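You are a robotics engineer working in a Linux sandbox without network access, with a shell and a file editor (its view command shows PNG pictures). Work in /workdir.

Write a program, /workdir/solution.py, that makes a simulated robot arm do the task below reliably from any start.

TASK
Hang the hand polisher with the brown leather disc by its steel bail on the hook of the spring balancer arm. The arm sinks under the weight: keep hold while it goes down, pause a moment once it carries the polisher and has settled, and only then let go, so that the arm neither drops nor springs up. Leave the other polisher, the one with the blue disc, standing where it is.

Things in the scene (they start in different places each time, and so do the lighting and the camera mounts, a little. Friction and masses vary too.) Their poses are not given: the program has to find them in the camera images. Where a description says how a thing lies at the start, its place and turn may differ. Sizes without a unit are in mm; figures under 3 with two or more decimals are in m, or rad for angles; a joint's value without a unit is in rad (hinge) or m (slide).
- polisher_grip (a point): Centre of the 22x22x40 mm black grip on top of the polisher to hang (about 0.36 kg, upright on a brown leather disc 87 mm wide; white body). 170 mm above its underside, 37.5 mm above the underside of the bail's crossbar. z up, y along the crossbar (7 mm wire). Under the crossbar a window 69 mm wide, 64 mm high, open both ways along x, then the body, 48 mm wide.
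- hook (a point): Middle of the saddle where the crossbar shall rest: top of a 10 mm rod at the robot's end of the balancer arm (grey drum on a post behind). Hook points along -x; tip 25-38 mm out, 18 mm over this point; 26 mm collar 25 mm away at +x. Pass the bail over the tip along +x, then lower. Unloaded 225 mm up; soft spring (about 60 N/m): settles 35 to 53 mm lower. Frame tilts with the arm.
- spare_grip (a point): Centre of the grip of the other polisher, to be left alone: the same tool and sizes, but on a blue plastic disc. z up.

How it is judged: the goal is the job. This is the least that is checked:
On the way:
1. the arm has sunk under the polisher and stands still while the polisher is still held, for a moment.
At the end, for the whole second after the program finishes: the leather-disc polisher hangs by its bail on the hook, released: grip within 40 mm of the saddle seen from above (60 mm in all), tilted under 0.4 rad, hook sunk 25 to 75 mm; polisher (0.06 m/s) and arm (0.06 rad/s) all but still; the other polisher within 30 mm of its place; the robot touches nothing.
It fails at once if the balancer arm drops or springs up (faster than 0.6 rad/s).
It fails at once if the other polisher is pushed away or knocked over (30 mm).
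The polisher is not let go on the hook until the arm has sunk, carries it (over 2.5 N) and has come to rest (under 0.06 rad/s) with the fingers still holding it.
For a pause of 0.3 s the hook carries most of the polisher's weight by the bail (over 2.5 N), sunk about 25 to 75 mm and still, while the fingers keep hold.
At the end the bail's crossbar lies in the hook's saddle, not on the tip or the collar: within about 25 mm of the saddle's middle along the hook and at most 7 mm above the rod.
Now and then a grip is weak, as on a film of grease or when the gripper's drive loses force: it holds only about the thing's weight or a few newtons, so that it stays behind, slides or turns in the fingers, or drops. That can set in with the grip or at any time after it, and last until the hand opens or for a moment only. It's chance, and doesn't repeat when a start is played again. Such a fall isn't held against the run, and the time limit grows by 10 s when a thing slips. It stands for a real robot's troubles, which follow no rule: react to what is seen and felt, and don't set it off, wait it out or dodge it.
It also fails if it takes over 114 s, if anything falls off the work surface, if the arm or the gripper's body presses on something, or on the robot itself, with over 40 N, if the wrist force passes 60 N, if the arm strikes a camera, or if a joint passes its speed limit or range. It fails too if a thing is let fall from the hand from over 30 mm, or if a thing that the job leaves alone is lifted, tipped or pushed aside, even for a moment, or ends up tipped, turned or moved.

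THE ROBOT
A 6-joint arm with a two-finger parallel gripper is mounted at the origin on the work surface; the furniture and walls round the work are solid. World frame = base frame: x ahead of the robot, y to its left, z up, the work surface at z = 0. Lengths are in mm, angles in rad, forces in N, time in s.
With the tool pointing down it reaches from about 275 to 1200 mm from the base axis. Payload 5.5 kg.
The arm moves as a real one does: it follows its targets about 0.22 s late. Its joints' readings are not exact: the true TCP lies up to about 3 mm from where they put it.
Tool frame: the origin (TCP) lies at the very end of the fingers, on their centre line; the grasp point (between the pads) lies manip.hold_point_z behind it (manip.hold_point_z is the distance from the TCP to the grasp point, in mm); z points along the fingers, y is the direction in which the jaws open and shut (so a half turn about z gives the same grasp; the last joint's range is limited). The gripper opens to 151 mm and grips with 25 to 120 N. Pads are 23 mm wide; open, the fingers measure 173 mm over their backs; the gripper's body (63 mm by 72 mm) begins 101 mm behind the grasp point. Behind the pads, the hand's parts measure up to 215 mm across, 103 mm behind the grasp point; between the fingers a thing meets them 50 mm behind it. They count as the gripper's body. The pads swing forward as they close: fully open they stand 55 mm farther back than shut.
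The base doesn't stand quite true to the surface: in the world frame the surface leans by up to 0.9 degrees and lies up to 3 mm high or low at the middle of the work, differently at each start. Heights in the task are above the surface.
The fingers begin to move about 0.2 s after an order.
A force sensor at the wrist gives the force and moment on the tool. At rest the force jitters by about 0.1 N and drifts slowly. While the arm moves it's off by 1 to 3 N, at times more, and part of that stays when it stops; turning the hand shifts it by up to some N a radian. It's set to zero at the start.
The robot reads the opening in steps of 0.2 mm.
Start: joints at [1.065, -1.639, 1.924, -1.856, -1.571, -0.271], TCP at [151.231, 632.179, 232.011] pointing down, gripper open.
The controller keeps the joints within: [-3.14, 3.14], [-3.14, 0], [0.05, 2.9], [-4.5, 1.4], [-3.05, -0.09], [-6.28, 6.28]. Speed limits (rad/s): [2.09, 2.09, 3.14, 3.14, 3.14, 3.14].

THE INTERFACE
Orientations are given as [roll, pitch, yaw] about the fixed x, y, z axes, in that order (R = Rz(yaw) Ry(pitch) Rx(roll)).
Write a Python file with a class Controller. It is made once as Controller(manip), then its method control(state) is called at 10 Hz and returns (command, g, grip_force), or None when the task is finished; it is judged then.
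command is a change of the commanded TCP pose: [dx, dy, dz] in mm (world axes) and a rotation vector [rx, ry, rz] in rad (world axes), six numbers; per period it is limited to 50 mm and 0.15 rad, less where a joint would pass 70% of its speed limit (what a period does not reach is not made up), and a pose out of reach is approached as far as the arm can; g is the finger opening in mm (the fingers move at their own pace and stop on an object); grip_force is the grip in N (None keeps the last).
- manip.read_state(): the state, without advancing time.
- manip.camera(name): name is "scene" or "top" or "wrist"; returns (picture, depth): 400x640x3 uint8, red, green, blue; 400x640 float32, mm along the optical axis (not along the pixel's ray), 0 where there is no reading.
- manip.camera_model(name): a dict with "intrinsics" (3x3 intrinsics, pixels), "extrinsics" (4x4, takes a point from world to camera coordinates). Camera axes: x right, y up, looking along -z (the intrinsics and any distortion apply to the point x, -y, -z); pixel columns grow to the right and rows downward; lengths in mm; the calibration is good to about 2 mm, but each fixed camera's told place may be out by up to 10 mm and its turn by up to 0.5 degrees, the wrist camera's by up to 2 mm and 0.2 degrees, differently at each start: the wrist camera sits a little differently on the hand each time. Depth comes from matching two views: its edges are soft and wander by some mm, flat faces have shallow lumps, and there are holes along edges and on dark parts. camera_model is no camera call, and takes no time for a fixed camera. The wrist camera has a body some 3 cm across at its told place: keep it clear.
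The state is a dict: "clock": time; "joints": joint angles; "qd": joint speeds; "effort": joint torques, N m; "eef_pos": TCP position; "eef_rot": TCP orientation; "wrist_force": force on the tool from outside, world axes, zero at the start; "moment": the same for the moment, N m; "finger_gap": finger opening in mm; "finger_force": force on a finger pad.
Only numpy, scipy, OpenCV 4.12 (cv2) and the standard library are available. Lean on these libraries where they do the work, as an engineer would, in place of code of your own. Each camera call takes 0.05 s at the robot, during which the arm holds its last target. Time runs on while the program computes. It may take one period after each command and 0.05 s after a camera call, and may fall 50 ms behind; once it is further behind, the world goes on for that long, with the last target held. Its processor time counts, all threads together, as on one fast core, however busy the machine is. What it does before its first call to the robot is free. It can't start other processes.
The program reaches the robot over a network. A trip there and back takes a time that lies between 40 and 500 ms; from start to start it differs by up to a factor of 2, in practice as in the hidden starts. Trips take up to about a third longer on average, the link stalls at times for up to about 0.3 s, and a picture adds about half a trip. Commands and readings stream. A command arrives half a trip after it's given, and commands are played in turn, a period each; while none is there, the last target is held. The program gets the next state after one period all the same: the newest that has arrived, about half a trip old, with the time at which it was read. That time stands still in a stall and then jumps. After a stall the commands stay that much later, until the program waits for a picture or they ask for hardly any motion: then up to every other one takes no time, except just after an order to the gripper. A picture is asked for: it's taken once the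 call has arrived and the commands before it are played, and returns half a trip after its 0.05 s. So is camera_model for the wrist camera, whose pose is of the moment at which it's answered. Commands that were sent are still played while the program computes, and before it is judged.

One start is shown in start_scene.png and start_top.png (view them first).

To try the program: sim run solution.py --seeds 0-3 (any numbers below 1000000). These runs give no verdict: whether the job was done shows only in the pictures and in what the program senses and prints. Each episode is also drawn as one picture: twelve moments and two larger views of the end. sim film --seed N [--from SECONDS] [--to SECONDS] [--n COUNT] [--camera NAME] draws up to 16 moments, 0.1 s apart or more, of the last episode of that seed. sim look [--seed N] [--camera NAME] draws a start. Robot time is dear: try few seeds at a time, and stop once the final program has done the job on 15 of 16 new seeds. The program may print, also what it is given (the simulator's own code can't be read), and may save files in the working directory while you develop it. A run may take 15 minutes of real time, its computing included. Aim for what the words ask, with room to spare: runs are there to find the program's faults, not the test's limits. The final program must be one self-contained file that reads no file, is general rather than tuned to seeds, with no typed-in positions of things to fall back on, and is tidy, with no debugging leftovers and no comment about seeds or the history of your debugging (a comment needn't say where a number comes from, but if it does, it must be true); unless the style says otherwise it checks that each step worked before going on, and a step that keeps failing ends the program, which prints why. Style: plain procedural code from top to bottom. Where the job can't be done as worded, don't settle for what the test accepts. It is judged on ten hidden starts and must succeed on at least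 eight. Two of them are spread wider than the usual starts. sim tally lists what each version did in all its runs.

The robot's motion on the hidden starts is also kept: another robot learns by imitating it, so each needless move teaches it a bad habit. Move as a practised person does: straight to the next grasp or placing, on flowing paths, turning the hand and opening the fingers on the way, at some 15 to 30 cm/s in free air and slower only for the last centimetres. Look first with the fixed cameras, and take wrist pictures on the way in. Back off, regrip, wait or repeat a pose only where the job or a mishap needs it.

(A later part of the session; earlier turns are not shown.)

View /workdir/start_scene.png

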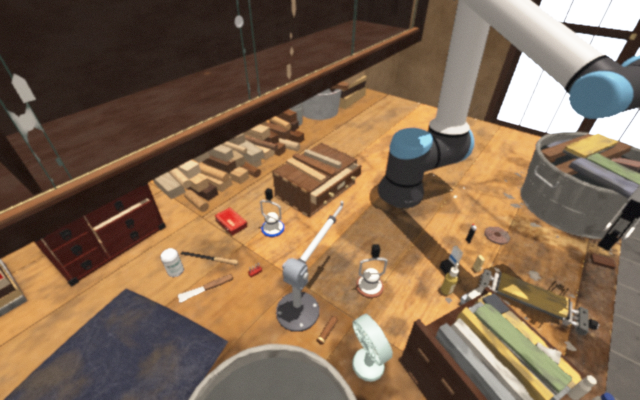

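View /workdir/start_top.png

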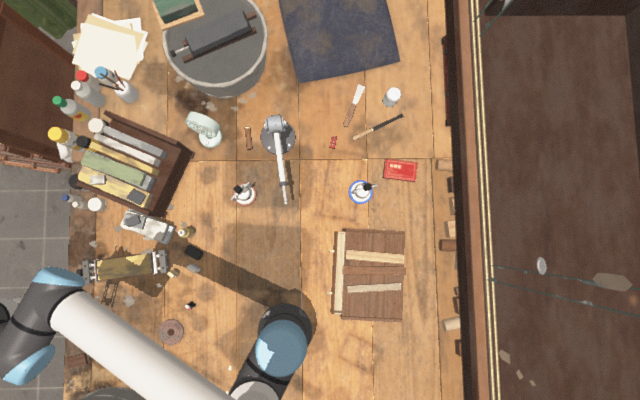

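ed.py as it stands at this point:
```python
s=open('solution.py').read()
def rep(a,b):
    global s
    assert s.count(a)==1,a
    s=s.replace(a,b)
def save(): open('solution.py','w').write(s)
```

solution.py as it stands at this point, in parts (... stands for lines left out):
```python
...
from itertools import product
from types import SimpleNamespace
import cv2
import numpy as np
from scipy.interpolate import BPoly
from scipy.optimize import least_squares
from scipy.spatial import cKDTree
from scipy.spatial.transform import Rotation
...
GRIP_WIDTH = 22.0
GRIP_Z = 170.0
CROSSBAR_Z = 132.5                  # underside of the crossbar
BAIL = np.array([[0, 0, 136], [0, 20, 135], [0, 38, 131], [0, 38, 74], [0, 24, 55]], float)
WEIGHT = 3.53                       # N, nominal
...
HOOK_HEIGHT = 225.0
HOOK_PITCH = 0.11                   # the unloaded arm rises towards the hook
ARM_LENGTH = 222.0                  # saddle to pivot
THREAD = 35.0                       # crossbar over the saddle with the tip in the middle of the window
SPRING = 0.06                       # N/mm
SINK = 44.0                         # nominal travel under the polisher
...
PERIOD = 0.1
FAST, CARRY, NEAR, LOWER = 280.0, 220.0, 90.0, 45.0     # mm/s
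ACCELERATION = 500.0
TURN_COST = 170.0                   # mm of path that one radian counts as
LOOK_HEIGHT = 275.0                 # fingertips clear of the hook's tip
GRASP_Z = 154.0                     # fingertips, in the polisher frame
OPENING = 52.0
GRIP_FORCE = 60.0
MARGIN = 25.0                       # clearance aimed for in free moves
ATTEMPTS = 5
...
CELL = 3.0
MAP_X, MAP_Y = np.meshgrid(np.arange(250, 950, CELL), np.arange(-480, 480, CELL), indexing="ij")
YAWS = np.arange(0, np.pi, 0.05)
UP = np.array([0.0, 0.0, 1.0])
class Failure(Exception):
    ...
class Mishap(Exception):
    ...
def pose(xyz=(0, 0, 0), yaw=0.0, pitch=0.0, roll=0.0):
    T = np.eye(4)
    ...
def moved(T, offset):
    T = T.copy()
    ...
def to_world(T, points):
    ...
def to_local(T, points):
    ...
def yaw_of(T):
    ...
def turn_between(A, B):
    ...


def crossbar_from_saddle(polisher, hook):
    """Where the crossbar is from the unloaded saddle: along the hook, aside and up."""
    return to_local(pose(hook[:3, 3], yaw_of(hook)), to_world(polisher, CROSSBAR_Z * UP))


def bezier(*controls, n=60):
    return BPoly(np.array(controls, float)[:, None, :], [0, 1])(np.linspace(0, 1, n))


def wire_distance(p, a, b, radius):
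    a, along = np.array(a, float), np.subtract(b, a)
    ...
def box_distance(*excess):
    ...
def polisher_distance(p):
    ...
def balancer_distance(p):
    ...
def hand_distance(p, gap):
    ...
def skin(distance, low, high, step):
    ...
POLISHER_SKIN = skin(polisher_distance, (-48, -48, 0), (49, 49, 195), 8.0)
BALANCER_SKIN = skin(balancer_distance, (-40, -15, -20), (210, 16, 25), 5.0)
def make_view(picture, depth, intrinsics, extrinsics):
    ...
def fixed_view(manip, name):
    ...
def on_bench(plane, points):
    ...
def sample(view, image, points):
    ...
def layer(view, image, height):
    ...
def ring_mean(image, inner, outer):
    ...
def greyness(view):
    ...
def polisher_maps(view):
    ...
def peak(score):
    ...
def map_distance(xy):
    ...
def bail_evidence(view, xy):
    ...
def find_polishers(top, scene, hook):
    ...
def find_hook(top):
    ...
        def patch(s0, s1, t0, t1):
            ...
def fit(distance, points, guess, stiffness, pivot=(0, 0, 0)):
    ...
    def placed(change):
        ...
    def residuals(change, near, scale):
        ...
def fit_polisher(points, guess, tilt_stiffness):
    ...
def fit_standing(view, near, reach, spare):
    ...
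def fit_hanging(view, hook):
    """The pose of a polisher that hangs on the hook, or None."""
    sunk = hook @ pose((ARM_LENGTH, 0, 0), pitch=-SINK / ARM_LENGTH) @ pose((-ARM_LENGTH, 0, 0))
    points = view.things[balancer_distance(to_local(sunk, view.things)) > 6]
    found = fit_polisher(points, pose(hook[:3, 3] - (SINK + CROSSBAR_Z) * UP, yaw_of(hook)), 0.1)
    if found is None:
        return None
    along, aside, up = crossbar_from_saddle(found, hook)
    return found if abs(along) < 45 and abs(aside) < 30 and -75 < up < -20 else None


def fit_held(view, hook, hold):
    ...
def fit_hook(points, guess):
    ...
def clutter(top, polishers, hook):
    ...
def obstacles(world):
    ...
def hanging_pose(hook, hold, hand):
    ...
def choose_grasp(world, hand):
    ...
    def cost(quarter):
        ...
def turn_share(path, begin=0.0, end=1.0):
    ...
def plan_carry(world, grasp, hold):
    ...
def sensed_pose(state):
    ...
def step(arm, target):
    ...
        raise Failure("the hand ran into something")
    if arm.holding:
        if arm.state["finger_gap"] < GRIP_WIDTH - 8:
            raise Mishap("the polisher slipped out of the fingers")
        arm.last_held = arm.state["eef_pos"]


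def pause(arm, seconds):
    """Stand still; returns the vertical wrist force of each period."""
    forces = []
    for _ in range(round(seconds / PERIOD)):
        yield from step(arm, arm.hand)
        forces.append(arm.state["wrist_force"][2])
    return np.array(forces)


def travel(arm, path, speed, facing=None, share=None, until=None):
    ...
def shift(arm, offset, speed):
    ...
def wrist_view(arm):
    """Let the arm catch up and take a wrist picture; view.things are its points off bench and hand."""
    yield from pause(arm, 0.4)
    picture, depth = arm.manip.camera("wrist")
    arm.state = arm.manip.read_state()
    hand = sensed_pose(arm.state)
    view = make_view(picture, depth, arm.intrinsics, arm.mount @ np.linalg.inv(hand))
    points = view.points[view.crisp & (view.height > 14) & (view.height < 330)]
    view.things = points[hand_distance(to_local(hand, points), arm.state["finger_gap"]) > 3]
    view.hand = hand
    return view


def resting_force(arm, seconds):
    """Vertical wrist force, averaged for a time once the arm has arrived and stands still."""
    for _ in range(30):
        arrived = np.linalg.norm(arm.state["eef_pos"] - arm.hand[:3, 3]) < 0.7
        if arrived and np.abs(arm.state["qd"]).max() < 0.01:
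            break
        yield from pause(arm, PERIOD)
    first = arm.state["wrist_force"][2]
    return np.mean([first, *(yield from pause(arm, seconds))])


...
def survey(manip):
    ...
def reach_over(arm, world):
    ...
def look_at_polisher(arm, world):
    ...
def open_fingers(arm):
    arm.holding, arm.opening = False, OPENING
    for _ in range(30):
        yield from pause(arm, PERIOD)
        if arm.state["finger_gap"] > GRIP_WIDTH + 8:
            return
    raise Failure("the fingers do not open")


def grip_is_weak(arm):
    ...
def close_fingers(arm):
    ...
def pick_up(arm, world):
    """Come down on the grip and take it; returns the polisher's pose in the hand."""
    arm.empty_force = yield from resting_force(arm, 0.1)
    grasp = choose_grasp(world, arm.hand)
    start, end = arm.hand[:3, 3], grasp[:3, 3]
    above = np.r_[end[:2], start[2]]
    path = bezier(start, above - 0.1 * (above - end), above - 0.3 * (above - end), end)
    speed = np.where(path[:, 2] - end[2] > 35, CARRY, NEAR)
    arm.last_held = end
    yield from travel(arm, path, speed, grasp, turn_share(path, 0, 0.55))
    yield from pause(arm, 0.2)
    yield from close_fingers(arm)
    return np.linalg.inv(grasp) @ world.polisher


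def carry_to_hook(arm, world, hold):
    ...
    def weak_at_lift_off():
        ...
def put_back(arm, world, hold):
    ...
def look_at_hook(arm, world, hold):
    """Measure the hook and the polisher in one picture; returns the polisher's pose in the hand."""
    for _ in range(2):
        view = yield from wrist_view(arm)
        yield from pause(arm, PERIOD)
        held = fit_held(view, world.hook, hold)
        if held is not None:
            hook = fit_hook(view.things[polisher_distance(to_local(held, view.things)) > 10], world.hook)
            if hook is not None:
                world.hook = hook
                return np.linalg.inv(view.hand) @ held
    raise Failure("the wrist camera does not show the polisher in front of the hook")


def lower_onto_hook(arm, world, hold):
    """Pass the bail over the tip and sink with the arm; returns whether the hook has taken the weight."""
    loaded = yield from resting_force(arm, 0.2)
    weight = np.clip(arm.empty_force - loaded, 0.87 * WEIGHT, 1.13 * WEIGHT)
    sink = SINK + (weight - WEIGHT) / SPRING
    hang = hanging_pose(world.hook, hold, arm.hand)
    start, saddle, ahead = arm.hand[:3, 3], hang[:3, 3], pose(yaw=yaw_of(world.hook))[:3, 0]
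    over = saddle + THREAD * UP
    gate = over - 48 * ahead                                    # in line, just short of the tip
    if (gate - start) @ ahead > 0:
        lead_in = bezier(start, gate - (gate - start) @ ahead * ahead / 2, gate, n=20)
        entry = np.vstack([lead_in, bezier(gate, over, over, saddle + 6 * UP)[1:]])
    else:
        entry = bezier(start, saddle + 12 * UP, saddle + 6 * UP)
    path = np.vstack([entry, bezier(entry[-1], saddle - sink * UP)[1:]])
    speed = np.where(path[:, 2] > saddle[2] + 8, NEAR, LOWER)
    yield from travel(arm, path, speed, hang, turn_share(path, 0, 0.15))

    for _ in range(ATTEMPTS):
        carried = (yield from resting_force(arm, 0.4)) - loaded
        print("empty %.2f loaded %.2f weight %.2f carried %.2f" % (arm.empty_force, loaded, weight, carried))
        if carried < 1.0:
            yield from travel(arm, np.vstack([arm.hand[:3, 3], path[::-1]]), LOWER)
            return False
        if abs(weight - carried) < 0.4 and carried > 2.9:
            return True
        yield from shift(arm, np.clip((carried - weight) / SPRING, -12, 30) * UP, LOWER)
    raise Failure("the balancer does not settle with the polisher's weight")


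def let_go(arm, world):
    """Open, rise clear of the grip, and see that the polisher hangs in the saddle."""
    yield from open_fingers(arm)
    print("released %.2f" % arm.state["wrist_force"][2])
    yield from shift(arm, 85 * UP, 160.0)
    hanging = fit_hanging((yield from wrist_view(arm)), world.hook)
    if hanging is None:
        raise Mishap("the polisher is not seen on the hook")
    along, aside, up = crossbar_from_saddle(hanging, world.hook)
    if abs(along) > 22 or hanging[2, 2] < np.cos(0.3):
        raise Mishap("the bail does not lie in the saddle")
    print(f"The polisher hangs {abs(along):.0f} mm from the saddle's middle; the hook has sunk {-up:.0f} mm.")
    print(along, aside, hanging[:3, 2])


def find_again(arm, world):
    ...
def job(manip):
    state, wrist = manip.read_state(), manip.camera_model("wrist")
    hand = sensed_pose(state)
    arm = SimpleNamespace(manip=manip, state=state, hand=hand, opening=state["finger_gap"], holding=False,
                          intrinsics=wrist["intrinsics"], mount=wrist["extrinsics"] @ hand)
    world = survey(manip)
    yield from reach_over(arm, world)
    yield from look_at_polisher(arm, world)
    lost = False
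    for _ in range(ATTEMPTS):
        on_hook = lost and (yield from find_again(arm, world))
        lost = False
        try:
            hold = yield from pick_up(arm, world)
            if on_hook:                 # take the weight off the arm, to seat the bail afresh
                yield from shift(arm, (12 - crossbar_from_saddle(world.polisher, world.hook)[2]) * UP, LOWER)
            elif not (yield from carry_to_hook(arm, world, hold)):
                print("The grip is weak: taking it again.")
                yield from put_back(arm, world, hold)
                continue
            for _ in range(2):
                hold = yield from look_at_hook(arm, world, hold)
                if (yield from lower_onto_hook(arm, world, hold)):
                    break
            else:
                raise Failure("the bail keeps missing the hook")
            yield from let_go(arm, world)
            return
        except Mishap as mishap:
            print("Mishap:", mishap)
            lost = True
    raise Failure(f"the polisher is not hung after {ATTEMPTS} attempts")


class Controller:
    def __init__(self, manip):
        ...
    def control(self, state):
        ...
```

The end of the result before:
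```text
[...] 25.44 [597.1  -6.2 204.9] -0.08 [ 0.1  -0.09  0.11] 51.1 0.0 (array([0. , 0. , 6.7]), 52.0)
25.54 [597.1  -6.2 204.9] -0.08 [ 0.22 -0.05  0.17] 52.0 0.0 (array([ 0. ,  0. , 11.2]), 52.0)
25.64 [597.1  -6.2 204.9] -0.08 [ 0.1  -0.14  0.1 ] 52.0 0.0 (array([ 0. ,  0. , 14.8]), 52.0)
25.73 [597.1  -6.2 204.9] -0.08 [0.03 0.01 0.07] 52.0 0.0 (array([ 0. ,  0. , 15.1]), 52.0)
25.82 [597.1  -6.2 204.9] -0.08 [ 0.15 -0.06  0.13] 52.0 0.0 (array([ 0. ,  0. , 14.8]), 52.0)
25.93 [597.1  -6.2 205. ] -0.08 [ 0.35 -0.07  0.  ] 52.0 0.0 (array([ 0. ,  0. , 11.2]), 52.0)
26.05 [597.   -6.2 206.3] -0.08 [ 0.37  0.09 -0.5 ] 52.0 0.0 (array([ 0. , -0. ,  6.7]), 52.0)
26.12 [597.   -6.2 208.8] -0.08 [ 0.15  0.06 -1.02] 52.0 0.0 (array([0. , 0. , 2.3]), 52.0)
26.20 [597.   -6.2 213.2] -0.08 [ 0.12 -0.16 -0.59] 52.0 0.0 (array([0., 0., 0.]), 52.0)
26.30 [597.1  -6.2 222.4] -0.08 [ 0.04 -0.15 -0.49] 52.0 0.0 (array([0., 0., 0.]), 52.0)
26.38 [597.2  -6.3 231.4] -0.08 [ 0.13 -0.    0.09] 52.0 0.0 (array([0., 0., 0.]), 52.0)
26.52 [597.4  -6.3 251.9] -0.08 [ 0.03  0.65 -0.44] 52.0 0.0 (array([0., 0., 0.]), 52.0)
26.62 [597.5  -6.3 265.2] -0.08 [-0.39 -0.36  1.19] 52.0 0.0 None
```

```bash
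cd /workdir; cat > sw.py <<'E'
import cv2,numpy as np,sys
im=cv2.imread(sys.argv[1]);F=[im[r*225:(r+1)*225,c*300:(c+1)*300] for r in range(4) for c in range(4)]
o=[]
for f in F:
    g=f.max(-1).astype(float)[98:116,132:151];w=np.clip(45-g,0,25)
    y,x=np.indices(w.shape);o.append(((w*x).sum()/w.sum(),(w*y).sum()/w.sum()))
o=np.array(o);print(((o-o.mean(0))*300/272).round(1).T)
cv2.imwrite('pics/m.png',np.vstack([np.hstack([cv2.resize(f[65:125,115:168],None,fx=4,fy=4,interpolation=cv2.INTER_CUBIC) for f in F[i:i+8]]) for i in(0,8)]))
E
python3 sw.py pics/part_1_121.png
```

View /workdir/pics/m.png

```text
[[-0.7 -0.2  0.3  0.7  0.4 -0.  -0.5 -0.4 -0.   0.5  0.6  0.2 -0.1 -0.4
  -0.4  0. ]
 [ 0.  -0.1  0.   0.1  0.1 -0.2  0.   0.  -0.1  0.1  0.1 -0.  -0.1  0.
   0.1 -0.1]]
```

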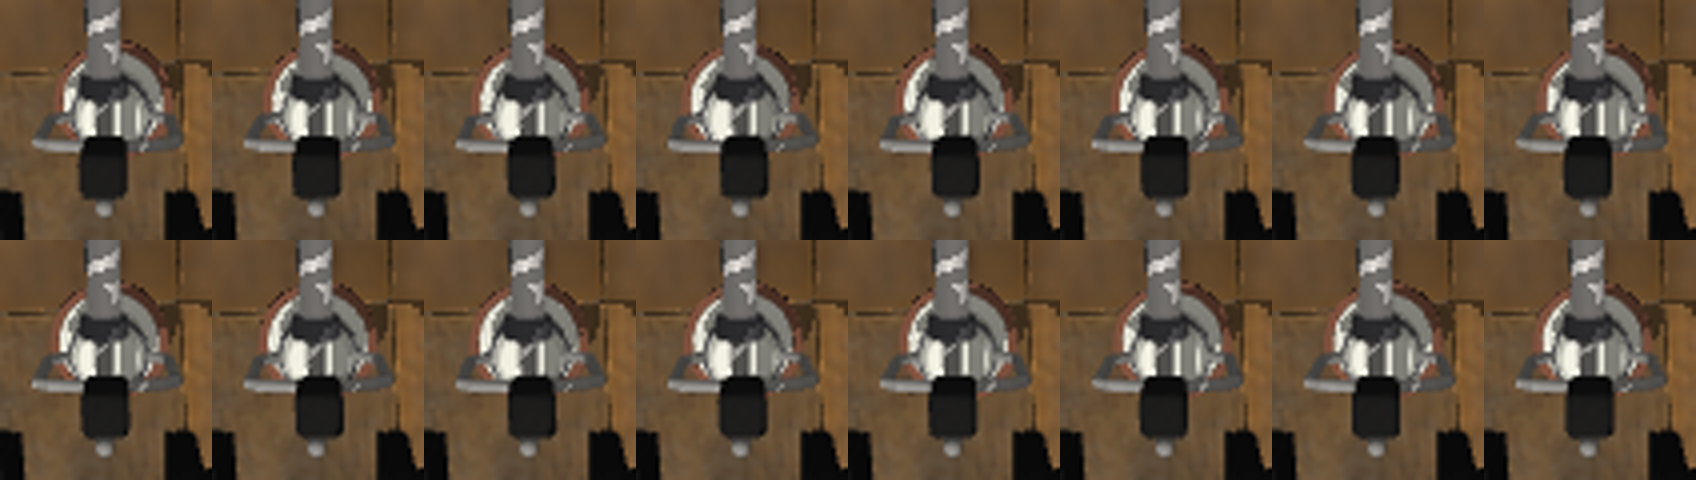

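```bash
cd /workdir; python3 - <<'E'
from ed import *
import ed
rep('''    sunk = hook @ pose((ARM_LENGTH, 0, 0), pitch=-SINK / ARM_LENGTH) @ pose((-ARM_LENGTH, 0, 0))
    points = view.things[balancer_distance(to_local(sunk, view.things)) > 6]''','''    points = view.things[balancer_distance(to_local(sunk(hook), view.things)) > 6]''')
rep('''def bezier(''','''def sunk(hook):
    """The hook's pose when it carries the polisher."""
    return hook @ pose((ARM_LENGTH, 0, 0), pitch=-SINK / ARM_LENGTH) @ pose((-ARM_LENGTH, 0, 0))


def squared(hold):
    """A measured pose in the hand, turned about the crossbar's middle to lie flat against the pads."""
    side = hold[:3, np.abs(hold[1, :2]).argmax()]
    turn, _ = Rotation.align_vectors([0, np.sign(side[1]), 0], side)
    result = pose(to_world(hold, CROSSBAR_Z * UP))
    result[:3, :3] = turn.as_matrix() @ hold[:3, :3]
    return result @ pose(-CROSSBAR_Z * UP)


def bezier(''')
rep("return np.linalg.inv(view.hand) @ held","return squared(np.linalg.inv(view.hand) @ held)")
rep("return np.linalg.inv(grasp) @ world.polisher\n","return squared(np.linalg.inv(grasp) @ world.polisher)\n")
rep('''        yield from pause(arm, PERIOD)
        held = fit_held(view''','''        held = fit_held(view''')
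a=ed.s.index("def step(");b=ed.s.index("def pause(")
ed.s=ed.s[:a]+'''def watch(arm, state):
    """Take in a new state, looking out for a collision and for the polisher leaving the fingers."""
    arm.state = state
    if np.linalg.norm(state["wrist_force"]) > 35:
        raise Failure("the hand ran into something")
    if arm.holding:
        if state["finger_gap"] < GRIP_WIDTH - 8:
            raise Mishap("the polisher slipped out of the fingers")
        arm.last_held = state["eef_pos"]


def step(arm, target):
    command = np.r_[target[:3, 3] - arm.hand[:3, 3], turn_between(arm.hand, target)]
    arm.hand = target
    watch(arm, (yield command, arm.opening, GRIP_FORCE))


'''+ed.s[b:]
rep("    arm.state = arm.manip.read_state()\n","    watch(arm, arm.manip.read_state())\n")
a=ed.s.index('        print("empty %.2f');b=ed.s.index('    raise Failure("the balancer does not settle')
ed.s=ed.s[:a]+'''        print(f"The hook carries {carried:.2f} N of {weight:.2f} N.")
        if carried < 1.0:
            yield from travel(arm, np.vstack([arm.hand[:3, 3], path[::-1]]), LOWER)
            return False
        if abs(weight - carried) < 0.4:
            return True
        # The polisher has slid or the force reading has drifted: a picture keeps the correction in bounds.
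        held = fit_held((yield from wrist_view(arm)), sunk(world.hook), hold)
        if held is None:
            raise Failure("the wrist camera does not show the polisher on the hook")
        depth = -crossbar_from_saddle(held, world.hook)[2]
        wanted = np.clip(depth + (weight - carried) / SPRING, SINK - 7, SINK + 7)
        if abs(wanted - depth) < 3:
            return True
        yield from shift(arm, (depth - wanted) * UP, LOWER)
'''+ed.s[b:]
rep('''    print("released %.2f" % arm.state["wrist_force"][2])\n''','')
rep('''    print(along, aside, hanging[:3, 2])\n''','')
rep('''    along, aside, up = crossbar_from_saddle(hanging, world.hook)
    if abs(along) > 22 or hanging[2, 2] < np.cos(0.3):''','''    along, _, up = crossbar_from_saddle(hanging, world.hook)
    tilt = np.arccos(min(hanging[2, 2], 1))
    if abs(along) > 22 or tilt > 0.3:''')
rep('''    print(f"The polisher hangs {abs(along):.0f} mm from the saddle's middle; the hook has sunk {-up:.0f} mm.")''','''    print(f"It hangs {abs(along):.0f} mm from the saddle's middle, tilted {tilt:.2f} rad, sunk {-up:.0f} mm.")''')
rep('''holding=False,
''','''
                          holding=False, last_held=None, empty_force=0.0,
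''')
ed.s=ed.s.replace(", \n",",\n")
save()
E
cat solution.py; awk 'length>120' solution.py
(cat solution.py tail.py; cat <<'E'

_l = look_at_hook
def look_at_hook(arm, world, hold):
    h = yield from _l(arm, world, hold)
    return moved(h, [0, 0, -11])
E
) > inj_e.py; sim run inj_e.py --seeds 123
```

```text
"""Hang the leather-disc polisher on the spring balancer's hook.

The fixed cameras find both polishers and the balancer. One wrist picture above
the polisher fixes the grasp; a second, in front of the hook, measures the hook
and the polisher in the fingers. The polisher is lowered until the spring carries
it, held still, and let go. Lengths are in mm, poses are 4x4 matrices.
"""
from itertools import product
from types import SimpleNamespace

import cv2
import numpy as np
from scipy.interpolate import BPoly
from scipy.optimize import least_squares
from scipy.spatial import cKDTree
from scipy.spatial.transform import Rotation

# Polisher frame: origin at the middle of the underside, y along the crossbar.
GRIP_WIDTH = 22.0
GRIP_Z = 170.0
CROSSBAR_Z = 132.5                  # underside of the crossbar
BAIL = np.array([[0, 0, 136], [0, 20, 135], [0, 38, 131], [0, 38, 74], [0, 24, 55]], float)
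WEIGHT = 3.53                       # N, nominal

# Hook frame: origin at the saddle, x towards the drum.
HOOK_HEIGHT = 225.0
HOOK_PITCH = 0.11                   # the unloaded arm rises towards the hook
ARM_LENGTH = 222.0                  # saddle to pivot
THREAD = 35.0                       # crossbar over the saddle with the tip in the middle of the window
SPRING = 0.06                       # N/mm
SINK = 44.0                         # nominal travel under the polisher

# Motion.
PERIOD = 0.1
FAST, CARRY, NEAR, LOWER = 280.0, 220.0, 90.0, 45.0     # mm/s
ACCELERATION = 500.0
TURN_COST = 170.0                   # mm of path that one radian counts as
LOOK_HEIGHT = 275.0                 # fingertips clear of the hook's tip
GRASP_Z = 154.0                     # fingertips, in the polisher frame
OPENING = 52.0
GRIP_FORCE = 60.0
MARGIN = 25.0                       # clearance aimed for in free moves
ATTEMPTS = 5

# Map of the part of the bench that is searched.
CELL = 3.0
MAP_X, MAP_Y = np.meshgrid(np.arange(250, 950, CELL), np.arange(-480, 480, CELL), indexing="ij")
YAWS = np.arange(0, np.pi, 0.05)
UP = np.array([0.0, 0.0, 1.0])


class Failure(Exception):
    """The job cannot go on."""


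class Mishap(Exception):
    """This attempt went wrong; another one may follow."""


# ---------------------------------------------------------------- geometry

def pose(xyz=(0, 0, 0), yaw=0.0, pitch=0.0, roll=0.0):
    T = np.eye(4)
    T[:3, :3] = Rotation.from_euler("xyz", [roll, pitch, yaw]).as_matrix()
    T[:3, 3] = xyz
    return T


def moved(T, offset):
    T = T.copy()
    T[:3, 3] += offset
    return T


def to_world(T, points):
    return np.asarray(points, float) @ T[:3, :3].T + T[:3, 3]


def to_local(T, points):
    return (points - T[:3, 3]) @ T[:3, :3]


def yaw_of(T):
    return np.arctan2(T[1, 0], T[0, 0])


def turn_between(A, B):
    return Rotation.from_matrix(B[:3, :3] @ A[:3, :3].T).as_rotvec()


def crossbar_from_saddle(polisher, hook):
    """Where the crossbar is from the unloaded saddle: along the hook, aside and up."""
    return to_local(pose(hook[:3, 3], yaw_of(hook)), to_world(polisher, CROSSBAR_Z * UP))


def sunk(hook):
    """The hook's pose when it carries the polisher."""
    return hook @ pose((ARM_LENGTH, 0, 0), pitch=-SINK / ARM_LENGTH) @ pose((-ARM_LENGTH, 0, 0))


def squared(hold):
    """A measured pose in the hand, turned about the crossbar's middle to lie flat against the pads."""
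    side = hold[:3, np.abs(hold[1, :2]).argmax()]
    turn, _ = Rotation.align_vectors([0, np.sign(side[1]), 0], side)
    result = pose(to_world(hold, CROSSBAR_Z * UP))
    result[:3, :3] = turn.as_matrix() @ hold[:3, :3]
    return result @ pose(-CROSSBAR_Z * UP)


def bezier(*controls, n=60):
    return BPoly(np.array(controls, float)[:, None, :], [0, 1])(np.linspace(0, 1, n))


def wire_distance(p, a, b, radius):
    a, along = np.array(a, float), np.subtract(b, a)
    t = np.clip((p - a) @ along / (along @ along), 0, 1)
    return np.linalg.norm(p - a - t[:, None] * along, axis=1) - radius


def box_distance(*excess):
    """Signed distance to a box or cylinder, from how far each coordinate is outside it."""
    excess = np.array(excess)
    return np.linalg.norm(np.maximum(excess, 0), axis=0) + np.minimum(excess.max(0), 0)


def polisher_distance(p):
    """Signed distance to the polisher as depth shows it: corners rounded, the bail a mere line."""
    p = np.c_[np.abs(p[:, :2]), p[:, 2]]
    x, y, z = p.T
    r = np.hypot(x, y)
    parts = [wire_distance(p, a, b, 0) for a, b in zip(BAIL, BAIL[1:])]
    parts += [box_distance(x - 3, y - 3, abs(z - GRIP_Z) - 13) - 7.5,   # grip
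              box_distance(r - 15, abs(z - 34) - 24) - 10,              # body
              box_distance(r - 35, abs(z - 9) - 9),                     # backing plate
              box_distance(r - 43.5, abs(z - 5) - 5)]                   # disc
    return np.min(parts, axis=0)


def balancer_distance(p):
    x, r = p[:, 0], np.hypot(p[:, 1], p[:, 2] + 5)
    return np.min([wire_distance(p, (-25, 0, -5), (25, 0, -5), 5),      # rod
                   wire_distance(p, (-25, 0, -5), (-33, 0, 11), 5),     # tip
                   box_distance(r - 13, abs(x - 31) - 6),               # collar
                   box_distance(r - 9, abs(x - 120) - 85)], axis=0)     # tube


def hand_distance(p, gap):
    x, y, back = abs(p[:, 0]), abs(p[:, 1]), -p[:, 2]
    return np.min([box_distance(x - 12, abs(y - gap / 2 - 6) - 6, abs(back - 28) - 28),   # fingers
                   box_distance(x - 21, y - gap / 2 - 35, abs(back - 90) - 42),           # links
                   box_distance(x - 36, y - 40, abs(back - 210) - 90),                    # body
                   wire_distance(p, (0, 0, -235), (90, 18, -222), 25)], axis=0)           # camera


def skin(distance, low, high, step):
    """Points on the surface of a shape."""
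    grid = np.mgrid[tuple(slice(a, b, step) for a, b in zip(low, high))].reshape(3, -1).T
    return grid[abs(distance(grid)) < step / 2]


POLISHER_SKIN = skin(polisher_distance, (-48, -48, 0), (49, 49, 195), 8.0)
BALANCER_SKIN = skin(balancer_distance, (-40, -15, -20), (210, 16, 25), 5.0)


# -------------------------------------------------------------- perception

def make_view(picture, depth, intrinsics, extrinsics):
    """A picture with each pixel's world point and its height above the bench."""
    v, u = np.indices(depth.shape)
    (fx, _, cx), (_, fy, cy), _ = intrinsics
    rays = np.stack([(u - cx) / fx, (cy - v) / fy, -np.ones(depth.shape)], -1)
    points = to_local(extrinsics, rays * depth[..., None])
    x, y, z = np.moveaxis(points, -1, 0)
    bench = points[(depth > 0) & (abs(z) < 30) & (x > 250) & (x < 900) & (abs(y) < 420)][::7]
    if len(bench) < 200:
        raise Failure("the bench is not in the picture")
    rows, keep = np.c_[bench[:, :2], np.ones(len(bench))], np.ones(len(bench), bool)
    for tolerance in (15, 8, 5, 4):
        plane = np.linalg.lstsq(rows[keep], bench[keep, 2], rcond=None)[0]
        keep = abs(rows @ plane - bench[:, 2]) < tolerance
    height = np.where(depth > 0, z - plane[0] * x - plane[1] * y - plane[2], np.nan)
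    edge = cv2.morphologyEx(depth, cv2.MORPH_GRADIENT, np.ones((3, 3), np.uint8))
    return SimpleNamespace(rgb=picture.astype(np.float32), points=points, height=height, plane=plane,
                           crisp=(depth > 0) & (edge < 30), K=intrinsics, E=extrinsics)


def fixed_view(manip, name):
    model = manip.camera_model(name)
    return make_view(*manip.camera(name), model["intrinsics"], model["extrinsics"])


def on_bench(plane, points):
    """World points from x, y and height above the bench."""
    points = np.array(points, float)
    points[..., 2] += points[..., :2] @ plane[:2] + plane[2]
    return points


def sample(view, image, points):
    """Values of an image at a 2-D array of points (x, y, height above the bench)."""
    p = to_world(view.E, on_bench(view.plane, points))
    u = view.K[0, 2] - view.K[0, 0] * p[..., 0] / p[..., 2]
    v = view.K[1, 2] + view.K[1, 1] * p[..., 1] / p[..., 2]
    return cv2.remap(image.astype(np.float32), u.astype(np.float32), v.astype(np.float32), cv2.INTER_LINEAR)


def layer(view, image, height):
    """An image redrawn on the bench map as if all in it were at one height."""
    return sample(view, image, np.stack([MAP_X, MAP_Y, np.full(MAP_X.shape, height)], -1))


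def ring_mean(image, inner, outer):
    n = int(outer / CELL) + 1
    r = np.hypot(*np.mgrid[-n:n + 1, -n:n + 1]) * CELL
    kernel = ((r >= inner) & (r <= outer)).astype(np.float32)
    return cv2.filter2D(image, -1, kernel / kernel.sum())


def greyness(view):
    """1 for white, grey and steel in any light, 0 for the wooden bench."""
    return np.clip((view.rgb.min(-1) / (view.rgb.max(-1) + 1) - 0.6) / 0.2, 0, 1)


def polisher_maps(view):
    """How much each map cell looks like a standing polisher (0 to 1), and how blue its disc is."""
    dark = np.clip((115 - view.rgb.max(-1)) / 40, 0, 1)
    grip = dark * ~((view.height < 90) | (view.height > 215))
    body = ~((view.height < 35) | (view.height > 200))
    signs = [ring_mean(layer(view, grip, 182), 0, 9),
             ring_mean(layer(view, greyness(view) * (1 - dark / 2), 20), 0, 33),
             ring_mean(layer(view, body, 60), 0, 20),
             ring_mean(layer(view, abs(view.height) < 25, 0), 55, 75)]
    blue = ring_mean(layer(view, view.rgb[..., 2] - view.rgb[..., 0] > 25, 6), 35, 45)
    return np.sqrt(np.prod(np.maximum(signs, 0.05), axis=0)), blue


def peak(score):
    cell = np.unravel_index(score.argmax(), score.shape)
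    return np.array([MAP_X[cell], MAP_Y[cell]]), cell


def map_distance(xy):
    return np.hypot(MAP_X - xy[0], MAP_Y - xy[1])


def bail_evidence(view, xy):
    """For each yaw, how much of the bail it predicts shows as raised grey wire."""
    wire = np.vstack([np.linspace(BAIL[1], BAIL[2], 8), np.linspace(BAIL[2], BAIL[3], 8)])
    wire = np.vstack([wire, wire * [1, -1, 1]])
    points = np.array([to_world(pose((*xy, 0), yaw), wire) for yaw in YAWS])
    return sample(view, greyness(view) + ~(view.height < 75), points).mean(1)


def find_polishers(top, scene, hook):
    """Rough poses (heights above the bench) of the leather polisher and the blue one."""
    (score, blue), (side_score, _) = polisher_maps(top), polisher_maps(scene)
    both = score + cv2.dilate(side_score, np.ones((27, 27), np.uint8))     # the cameras disagree by some cm
    both[map_distance(to_world(hook, (ARM_LENGTH, 0, 0))) < 80] = 0         # the balancer's post
    found = []
    for _ in range(2):
        xy, cell = peak(both)
        if both[cell] < 0.9:
            raise Failure("the fixed cameras do not show two polishers")
        both[map_distance(xy) < 90] = 0
        side_xy, _ = peak(side_score * (map_distance(xy) < 55))
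        evidence = bail_evidence(top, xy) + bail_evidence(scene, side_xy)
        found.append((blue[cell], pose((*xy, 0), YAWS[evidence.argmax()])))
    found.sort(key=lambda item: item[0])
    if found[1][0] - found[0][0] < 0.1:
        raise Failure("cannot tell the leather disc from the blue one")
    return found[0][1], found[1][1]


def find_hook(top):
    """Rough pose of the hook: a raised white tube, a dark collar, then a thin bright rod."""
    white = layer(top, np.clip((top.rgb.min(-1) - 110) / 70, 0, 1), 219)
    raised = layer(top, ~((top.height < 150) | (top.height > 260)), 219)
    dx, dy = np.mgrid[-66:67, -66:67] * CELL
    best = (-np.inf, None)
    for yaw in np.arange(-1.2, 1.21, 0.05):
        s, t = dx * np.cos(yaw) + dy * np.sin(yaw), abs(dy * np.cos(yaw) - dx * np.sin(yaw))

        def patch(s0, s1, t0, t1):
            inside = ((s >= s0) & (s <= s1) & (t >= t0) & (t <= t1)).astype(np.float32)
            return inside / inside.sum()

        tube, flanks = patch(42, 185, 0, 7), patch(0, 170, 22, 32)
        look = tube - patch(0, 170, 12, 20) - 0.5 * patch(26, 36, 0, 8) + 0.5 * patch(-30, 20, 0, 3)
        score = cv2.filter2D(white, -1, look) + cv2.filter2D(raised, -1, tube - flanks)
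        xy, cell = peak(score)
        if score[cell] > best[0]:
            best = (score[cell], pose((*xy, HOOK_HEIGHT), yaw, HOOK_PITCH))
    if best[0] < 1.2:
        raise Failure("the top camera does not show the balancer")
    return best[1]


def fit(distance, points, guess, stiffness, pivot=(0, 0, 0)):
    """Move a shape onto the points near it; stiffness resists its three turns about the pivot.

    Returns the pose and the points, in the shape's frame, that lie on its surface.
    """
    def placed(change):
        step = np.eye(4)
        step[:3, :3] = Rotation.from_rotvec(change[3:] / 100).as_matrix()
        step[:3, 3] = change[:3] + pivot - step[:3, :3] @ pivot
        return guess @ step

    def residuals(change, near, scale):
        d = distance(to_local(placed(change), near))
        return np.r_[np.sign(d) * scale * np.sqrt(np.log1p((d / scale) ** 2)),
                     0.02 * change[:3], change[3:] * stiffness]

    change = np.zeros(6)
    points = points[np.linalg.norm(points - guess[:3, 3], axis=1) < 260]
    for reach, scale in ((30, 6.0), (8, 1.5)):
        near = points[distance(to_local(placed(change), points)) < reach]
        near = near[::len(near) // 700 + 1]
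        change = least_squares(residuals, change, args=(near, scale), ftol=1e-3, max_nfev=15).x
    local = to_local(placed(change), points)
    return placed(change), local[abs(distance(local)) < 3]


def fit_polisher(points, guess, tilt_stiffness):
    """The polisher's pose near a guess, or None if its body and bail are not there."""
    found, on = fit(polisher_distance, points, guess, (tilt_stiffness, tilt_stiffness, 0.02), GRIP_Z * UP)
    body = np.sum((on[:, 2] > 25) & (on[:, 2] < 70))
    bail = np.sum((on[:, 2] > 75) & (on[:, 2] < 142))
    return found if body > 100 and bail > 8 else None


def fit_standing(view, near, reach, spare):
    """The pose of a polisher, other than the spare, that stands within reach of a place, or None."""
    xy, _ = peak(polisher_maps(view)[0] * (map_distance(near) < reach) * (map_distance(spare[:2, 3]) > 70))
    guess = pose(on_bench(view.plane, (*xy, 0)), pitch=-view.plane[0], roll=view.plane[1])
    centred, _ = fit(polisher_distance, view.things, guess, (2, 2, 2), GRIP_Z * UP)
    yaw = YAWS[bail_evidence(view, to_world(centred, CROSSBAR_Z * UP)[:2]).argmax()]
    found = fit_polisher(view.things, centred @ pose(yaw=yaw), 2.0)
    return found if found is not None and abs(found[2, 3] - guess[2, 3]) < 12 else None


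def fit_hanging(view, hook):
    """The pose of a polisher that hangs on the hook, or None."""
    points = view.things[balancer_distance(to_local(sunk(hook), view.things)) > 6]
    found = fit_polisher(points, pose(hook[:3, 3] - (SINK + CROSSBAR_Z) * UP, yaw_of(hook)), 0.1)
    if found is None:
        return None
    along, aside, up = crossbar_from_saddle(found, hook)
    return found if abs(along) < 45 and abs(aside) < 30 and -75 < up < -20 else None


def fit_held(view, hook, hold):
    """The pose of the polisher in the fingers, where it may have slid or turned, or None."""
< truncated lines 354-439 >
...s = Rotation.from_rotvec(turn_share(path, 0.15)[2::3, None] * turn).as_matrix() @ grasp[:3, :3]
        swept = body @ turns.transpose(0, 2, 1) + path[2::3, None]
        room = np.minimum(tree.query(swept, distance_upper_bound=MARGIN)[0].min(1), MARGIN)
        cost = length + 0.3 * np.sum((MARGIN - room) ** 2)
        if cost < best[0]:
            best = (cost, path)
    return best[1], hang


# ------------------------------------------------------------------ motion

def sensed_pose(state):
    roll, pitch, yaw = state["eef_rot"]
    return pose(state["eef_pos"], yaw, pitch, roll)


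def watch(arm, state):
    """Take in a new state, looking out for a collision and for the polisher leaving the fingers."""
    arm.state = state
    if np.linalg.norm(state["wrist_force"]) > 35:
        raise Failure("the hand ran into something")
    if arm.holding:
        if state["finger_gap"] < GRIP_WIDTH - 8:
            raise Mishap("the polisher slipped out of the fingers")
        arm.last_held = state["eef_pos"]


def step(arm, target):
    command = np.r_[target[:3, 3] - arm.hand[:3, 3], turn_between(arm.hand, target)]
    arm.hand = target
    watch(arm, (yield command, arm.opening, GRIP_FORCE))


def pause(arm, seconds):
    """Stand still; returns the vertical wrist force of each period."""
    forces = []
    for _ in range(round(seconds / PERIOD)):
        yield from step(arm, arm.hand)
        forces.append(arm.state["wrist_force"][2])
    return np.array(forces)


def travel(arm, path, speed, facing=None, share=None, until=None):
    """Follow a path from rest to rest, turning on the way; speed may differ from point to point.

    Returns whether the end was reached, which it is not if until() came true first.
    """
    start = arm.hand
    turn = turn_between(start, start if facing is None else facing)
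    share = turn_share(path) if share is None else share
    course = np.c_[path, share * np.linalg.norm(turn) * TURN_COST]
    ds = np.linalg.norm(np.diff(course, axis=0), axis=1) + 1e-6
    v = np.ones(len(path)) * speed
    v[[0, -1]] = 0
    for i in range(len(ds)):
        v[i + 1] = min(v[i + 1], np.sqrt(v[i] ** 2 + 2 * ACCELERATION * ds[i]))
    for i in reversed(range(len(ds))):
        v[i] = min(v[i], np.sqrt(v[i + 1] ** 2 + 2 * ACCELERATION * ds[i]))
    clock = np.r_[0, np.cumsum(2 * ds / (v[1:] + v[:-1]))]
    for t in np.linspace(0, clock[-1], int(clock[-1] / PERIOD) + 2)[1:]:
        if until is not None and until():
            return False
        target = pose([np.interp(t, clock, axis) for axis in path.T])
        target[:3, :3] = Rotation.from_rotvec(np.interp(t, clock, share) * turn).as_matrix() @ start[:3, :3]
        yield from step(arm, target)
    return True


def shift(arm, offset, speed):
    yield from travel(arm, bezier(arm.hand[:3, 3], arm.hand[:3, 3] + offset), speed)


def wrist_view(arm):
    """Let the arm catch up and take a wrist picture; view.things are its points off bench and hand."""
    yield from pause(arm, 0.4)
    picture, depth = arm.manip.camera("wrist")
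    watch(arm, arm.manip.read_state())
    hand = sensed_pose(arm.state)
    view = make_view(picture, depth, arm.intrinsics, arm.mount @ np.linalg.inv(hand))
    points = view.points[view.crisp & (view.height > 14) & (view.height < 330)]
    view.things = points[hand_distance(to_local(hand, points), arm.state["finger_gap"]) > 3]
    view.hand = hand
    return view


def resting_force(arm, seconds):
    """Vertical wrist force, averaged for a time once the arm has arrived and stands still."""
    for _ in range(30):
        arrived = np.linalg.norm(arm.state["eef_pos"] - arm.hand[:3, 3]) < 0.7
        if arrived and np.abs(arm.state["qd"]).max() < 0.01:
            break
        yield from pause(arm, PERIOD)
    first = arm.state["wrist_force"][2]
    return np.mean([first, *(yield from pause(arm, seconds))])


# ----------------------------------------------------------------- the job

def survey(manip):
    top, scene = fixed_view(manip, "top"), fixed_view(manip, "scene")
    hook = find_hook(top)
    polisher, spare = find_polishers(top, scene, hook)
    return SimpleNamespace(polisher=polisher, spare=spare, hook=hook, clutter=clutter(top, (polisher, spare), hook))


def reach_over(arm, world):
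    """Swing over the things on the bench to just above the polisher, jaws ready."""
    grasp = choose_grasp(world, arm.hand)
    start, end = arm.hand[:3, 3], np.r_[grasp[:2, 3], LOOK_HEIGHT]
    middle = (start + end) / 2
    middle[:2] *= max(1, 480 / np.linalg.norm(middle[:2]))      # round the robot's base
    middle[2] = LOOK_HEIGHT + 60
    first = np.r_[start[:2] + (middle - start)[:2] * 0.3, LOOK_HEIGHT + 50]
    arm.opening = OPENING
    yield from travel(arm, bezier(start, first, middle, end + 35 * UP, end), FAST, grasp)


def look_at_polisher(arm, world):
    """Measure the polisher from close by, and move what the top camera saw into line with it."""
    rough = world.polisher[:2, 3]
    for _ in range(2):
        view = yield from wrist_view(arm)
        world.polisher = fit_standing(view, rough, 50, world.spare)
        if world.polisher is not None:
            break
    else:
        raise Failure("the wrist camera does not show the polisher where the fixed cameras do")
    offset = np.r_[world.polisher[:2, 3] - rough, 0]
    world.clutter = on_bench(view.plane, world.clutter + offset)
    for thing in (world.spare, world.hook):
        thing[:3, 3] = on_bench(view.plane, thing[:3, 3] + offset)


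def open_fingers(arm):
    arm.holding, arm.opening = False, OPENING
    for _ in range(30):
        yield from pause(arm, PERIOD)
        if arm.state["finger_gap"] > GRIP_WIDTH + 8:
            return
    raise Failure("the fingers do not open")


def grip_is_weak(arm):
    return arm.state["finger_force"] < 0.7 * GRIP_FORCE


def close_fingers(arm):
    arm.opening = 0.0
    touching = 0
    for _ in range(30):
        yield from pause(arm, PERIOD)
        touching += arm.state["finger_gap"] < GRIP_WIDTH + 3
        if touching >= (6 if grip_is_weak(arm) else 2):
            break
    if not GRIP_WIDTH - 8 < arm.state["finger_gap"] < GRIP_WIDTH + 3:
        raise Mishap("the fingers did not close on the grip")
    arm.holding = True


def pick_up(arm, world):
    """Come down on the grip and take it; returns the polisher's pose in the hand."""
    arm.empty_force = yield from resting_force(arm, 0.1)
    grasp = choose_grasp(world, arm.hand)
    start, end = arm.hand[:3, 3], grasp[:3, 3]
    above = np.r_[end[:2], start[2]]
    path = bezier(start, above - 0.1 * (above - end), above - 0.3 * (above - end), end)
    speed = np.where(path[:, 2] - end[2] > 35, CARRY, NEAR)
    arm.last_held = end
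    yield from travel(arm, path, speed, grasp, turn_share(path, 0, 0.55))
    yield from pause(arm, 0.2)
    yield from close_fingers(arm)
    return squared(np.linalg.inv(grasp) @ world.polisher)


def carry_to_hook(arm, world, hold):
    """Lift and carry; returns False if the grip turned weak while the hand was still rising straight."""
    path, hang = plan_carry(world, arm.hand, hold)
    speed = np.where(path[:, 2] - path[0, 2] < 10, NEAR, CARRY)

    def weak_at_lift_off():
        return grip_is_weak(arm) and np.linalg.norm(arm.hand[:2, 3] - path[0, :2]) < 4

    return (yield from travel(arm, path, speed, hang, turn_share(path, 0.15), weak_at_lift_off))


def put_back(arm, world, hold):
    """See how far the polisher has come up, stand it on the bench again and open."""
    held = fit_held((yield from wrist_view(arm)), world.hook, hold)
    if held is None:
        raise Failure("the wrist camera does not show the polisher in the fingers")
    lifted = held[2, 3] - world.polisher[2, 3]
    if lifted > 5:
        yield from shift(arm, (3 - lifted) * UP, NEAR)
    yield from open_fingers(arm)
    world.polisher = pose(np.r_[held[:2, 3], world.polisher[2, 3]], yaw_of(held))


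def look_at_hook(arm, world, hold):
    """Measure the hook and the polisher in one picture; returns the polisher's pose in the hand."""
    for _ in range(2):
        view = yield from wrist_view(arm)
        held = fit_held(view, world.hook, hold)
        if held is not None:
            hook = fit_hook(view.things[polisher_distance(to_local(held, view.things)) > 10], world.hook)
            if hook is not None:
                world.hook = hook
                return squared(np.linalg.inv(view.hand) @ held)
    raise Failure("the wrist camera does not show the polisher in front of the hook")


def lower_onto_hook(arm, world, hold):
    """Pass the bail over the tip and sink with the arm; returns whether the hook has taken the weight."""
    loaded = yield from resting_force(arm, 0.2)
    weight = np.clip(arm.empty_force - loaded, 0.87 * WEIGHT, 1.13 * WEIGHT)
    sink = SINK + (weight - WEIGHT) / SPRING
    hang = hanging_pose(world.hook, hold, arm.hand)
    start, saddle, ahead = arm.hand[:3, 3], hang[:3, 3], pose(yaw=yaw_of(world.hook))[:3, 0]
    over = saddle + THREAD * UP
    gate = over - 48 * ahead                                    # in line, just short of the tip
    if (gate - start) @ ahead > 0:
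        lead_in = bezier(start, gate - (gate - start) @ ahead * ahead / 2, gate, n=20)
        entry = np.vstack([lead_in, bezier(gate, over, over, saddle + 6 * UP)[1:]])
    else:
        entry = bezier(start, saddle + 12 * UP, saddle + 6 * UP)
    path = np.vstack([entry, bezier(entry[-1], saddle - sink * UP)[1:]])
    speed = np.where(path[:, 2] > saddle[2] + 8, NEAR, LOWER)
    yield from travel(arm, path, speed, hang, turn_share(path, 0, 0.15))

    for _ in range(ATTEMPTS):
        carried = (yield from resting_force(arm, 0.4)) - loaded
        print(f"The hook carries {carried:.2f} N of {weight:.2f} N.")
        if carried < 1.0:
            yield from travel(arm, np.vstack([arm.hand[:3, 3], path[::-1]]), LOWER)
            return False
        if abs(weight - carried) < 0.4:
            return True
        # The polisher has slid or the force reading has drifted: a picture keeps the correction in bounds.
        held = fit_held((yield from wrist_view(arm)), sunk(world.hook), hold)
        if held is None:
            raise Failure("the wrist camera does not show the polisher on the hook")
        depth = -crossbar_from_saddle(held, world.hook)[2]
        wanted = np.clip(depth + (weight - carried) / SPRING, SINK - 7, SINK + 7)
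        if abs(wanted - depth) < 3:
            return True
        yield from shift(arm, (depth - wanted) * UP, LOWER)
    raise Failure("the balancer does not settle with the polisher's weight")


def let_go(arm, world):
    """Open, rise clear of the grip, and see that the polisher hangs in the saddle."""
    yield from open_fingers(arm)
    yield from shift(arm, 85 * UP, 160.0)
    hanging = fit_hanging((yield from wrist_view(arm)), world.hook)
    if hanging is None:
        raise Mishap("the polisher is not seen on the hook")
    along, _, up = crossbar_from_saddle(hanging, world.hook)
    tilt = np.arccos(min(hanging[2, 2], 1))
    if abs(along) > 22 or tilt > 0.3:
        raise Mishap("the bail does not lie in the saddle")
    print(f"It hangs {abs(along):.0f} mm from the saddle's middle, tilted {tilt:.2f} rad, sunk {-up:.0f} mm.")


def find_again(arm, world):
    """After a mishap, look where the polisher was last held; returns whether it hangs on the hook."""
    yield from open_fingers(arm)
    place = arm.last_held[:2]
    for back in (25, 90, -60):
        start, end = arm.hand[:3, 3], np.r_[place - back * arm.hand[:2, 0], LOOK_HEIGHT + 35]
        clear = np.r_[start[:2], end[2]]
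        yield from travel(arm, bezier(start, clear, clear, end), CARRY, pose(yaw=yaw_of(arm.hand), roll=np.pi))
        view = yield from wrist_view(arm)
        hanging = fit_hanging(view, world.hook)
        world.polisher = fit_standing(view, place, 200, world.spare) if hanging is None else hanging
        if world.polisher is not None:
            return hanging is not None
    raise Failure("the polisher neither stands on the bench nor hangs on the hook")


def job(manip):
    state, wrist = manip.read_state(), manip.camera_model("wrist")
    hand = sensed_pose(state)
    arm = SimpleNamespace(manip=manip, state=state, hand=hand, opening=state["finger_gap"],
                          holding=False, last_held=None, empty_force=0.0,
                          intrinsics=wrist["intrinsics"], mount=wrist["extrinsics"] @ hand)
    world = survey(manip)
    yield from reach_over(arm, world)
    yield from look_at_polisher(arm, world)
    lost = False
    for _ in range(ATTEMPTS):
        on_hook = lost and (yield from find_again(arm, world))
        lost = False
        try:
            hold = yield from pick_up(arm, world)
            if on_hook:                 # take the weight off the arm, to seat the bail afresh
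                yield from shift(arm, (12 - crossbar_from_saddle(world.polisher, world.hook)[2]) * UP, LOWER)
            elif not (yield from carry_to_hook(arm, world, hold)):
                print("The grip is weak: taking it again.")
                yield from put_back(arm, world, hold)
                continue
            for _ in range(2):
                hold = yield from look_at_hook(arm, world, hold)
                if (yield from lower_onto_hook(arm, world, hold)):
                    break
            else:
                raise Failure("the bail keeps missing the hook")
            yield from let_go(arm, world)
            return
        except Mishap as mishap:
            print("Mishap:", mishap)
            lost = True
    raise Failure(f"the polisher is not hung after {ATTEMPTS} attempts")


class Controller:
    def __init__(self, manip):
        self.steps = job(manip)
        self.started = False

    def control(self, state):
        try:
            command = self.steps.send(state if self.started else None)
        except StopIteration:
            return None
        except Failure as reason:
            print("Stopped:", reason)
            return None
        self.started = True
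        return command
seed 123: ran (24.38 s, 1.02 s of it while the program computed)
  peaks (forces smoothed over 0.04 s; joint_speed as a share of its limit): {'wrist_N': 4.82, 'joint_speed': 0.27}
  printed:
     fitP grip [542.46 220.04 175.33] d [ 0.27  0.27 -0.05] [-0.    0.    0.01]
     fitP grip [422.92  23.27 301.16] d [-0.3   0.19 -0.78] [ 0.01 -0.   -0.01]
     fitH [493.34   0.7  229.07] [ 0.94 -0.33 -0.11] d [ 1.51 -0.51 -0.54]
    The hook carries 3.75 N of 3.17 N.
     fitP grip [493.55   1.14 217.6 ] d [ -0.03   0.47 -11.08] [ 0.01 -0.    0.  ]
    The hook carries 2.95 N of 3.17 N.
     fitP grip [493.4    0.78 226.55] d [0.03 0.1  3.98] [0.02 0.   0.01]
    It hangs 0 mm from the saddle's middle, tilted 0.02 rad, sunk 40 mm.
    runs/214420969.pkl
seed 123 drawn, picture: /workdir/pics/film_31_123.png
1 run
```

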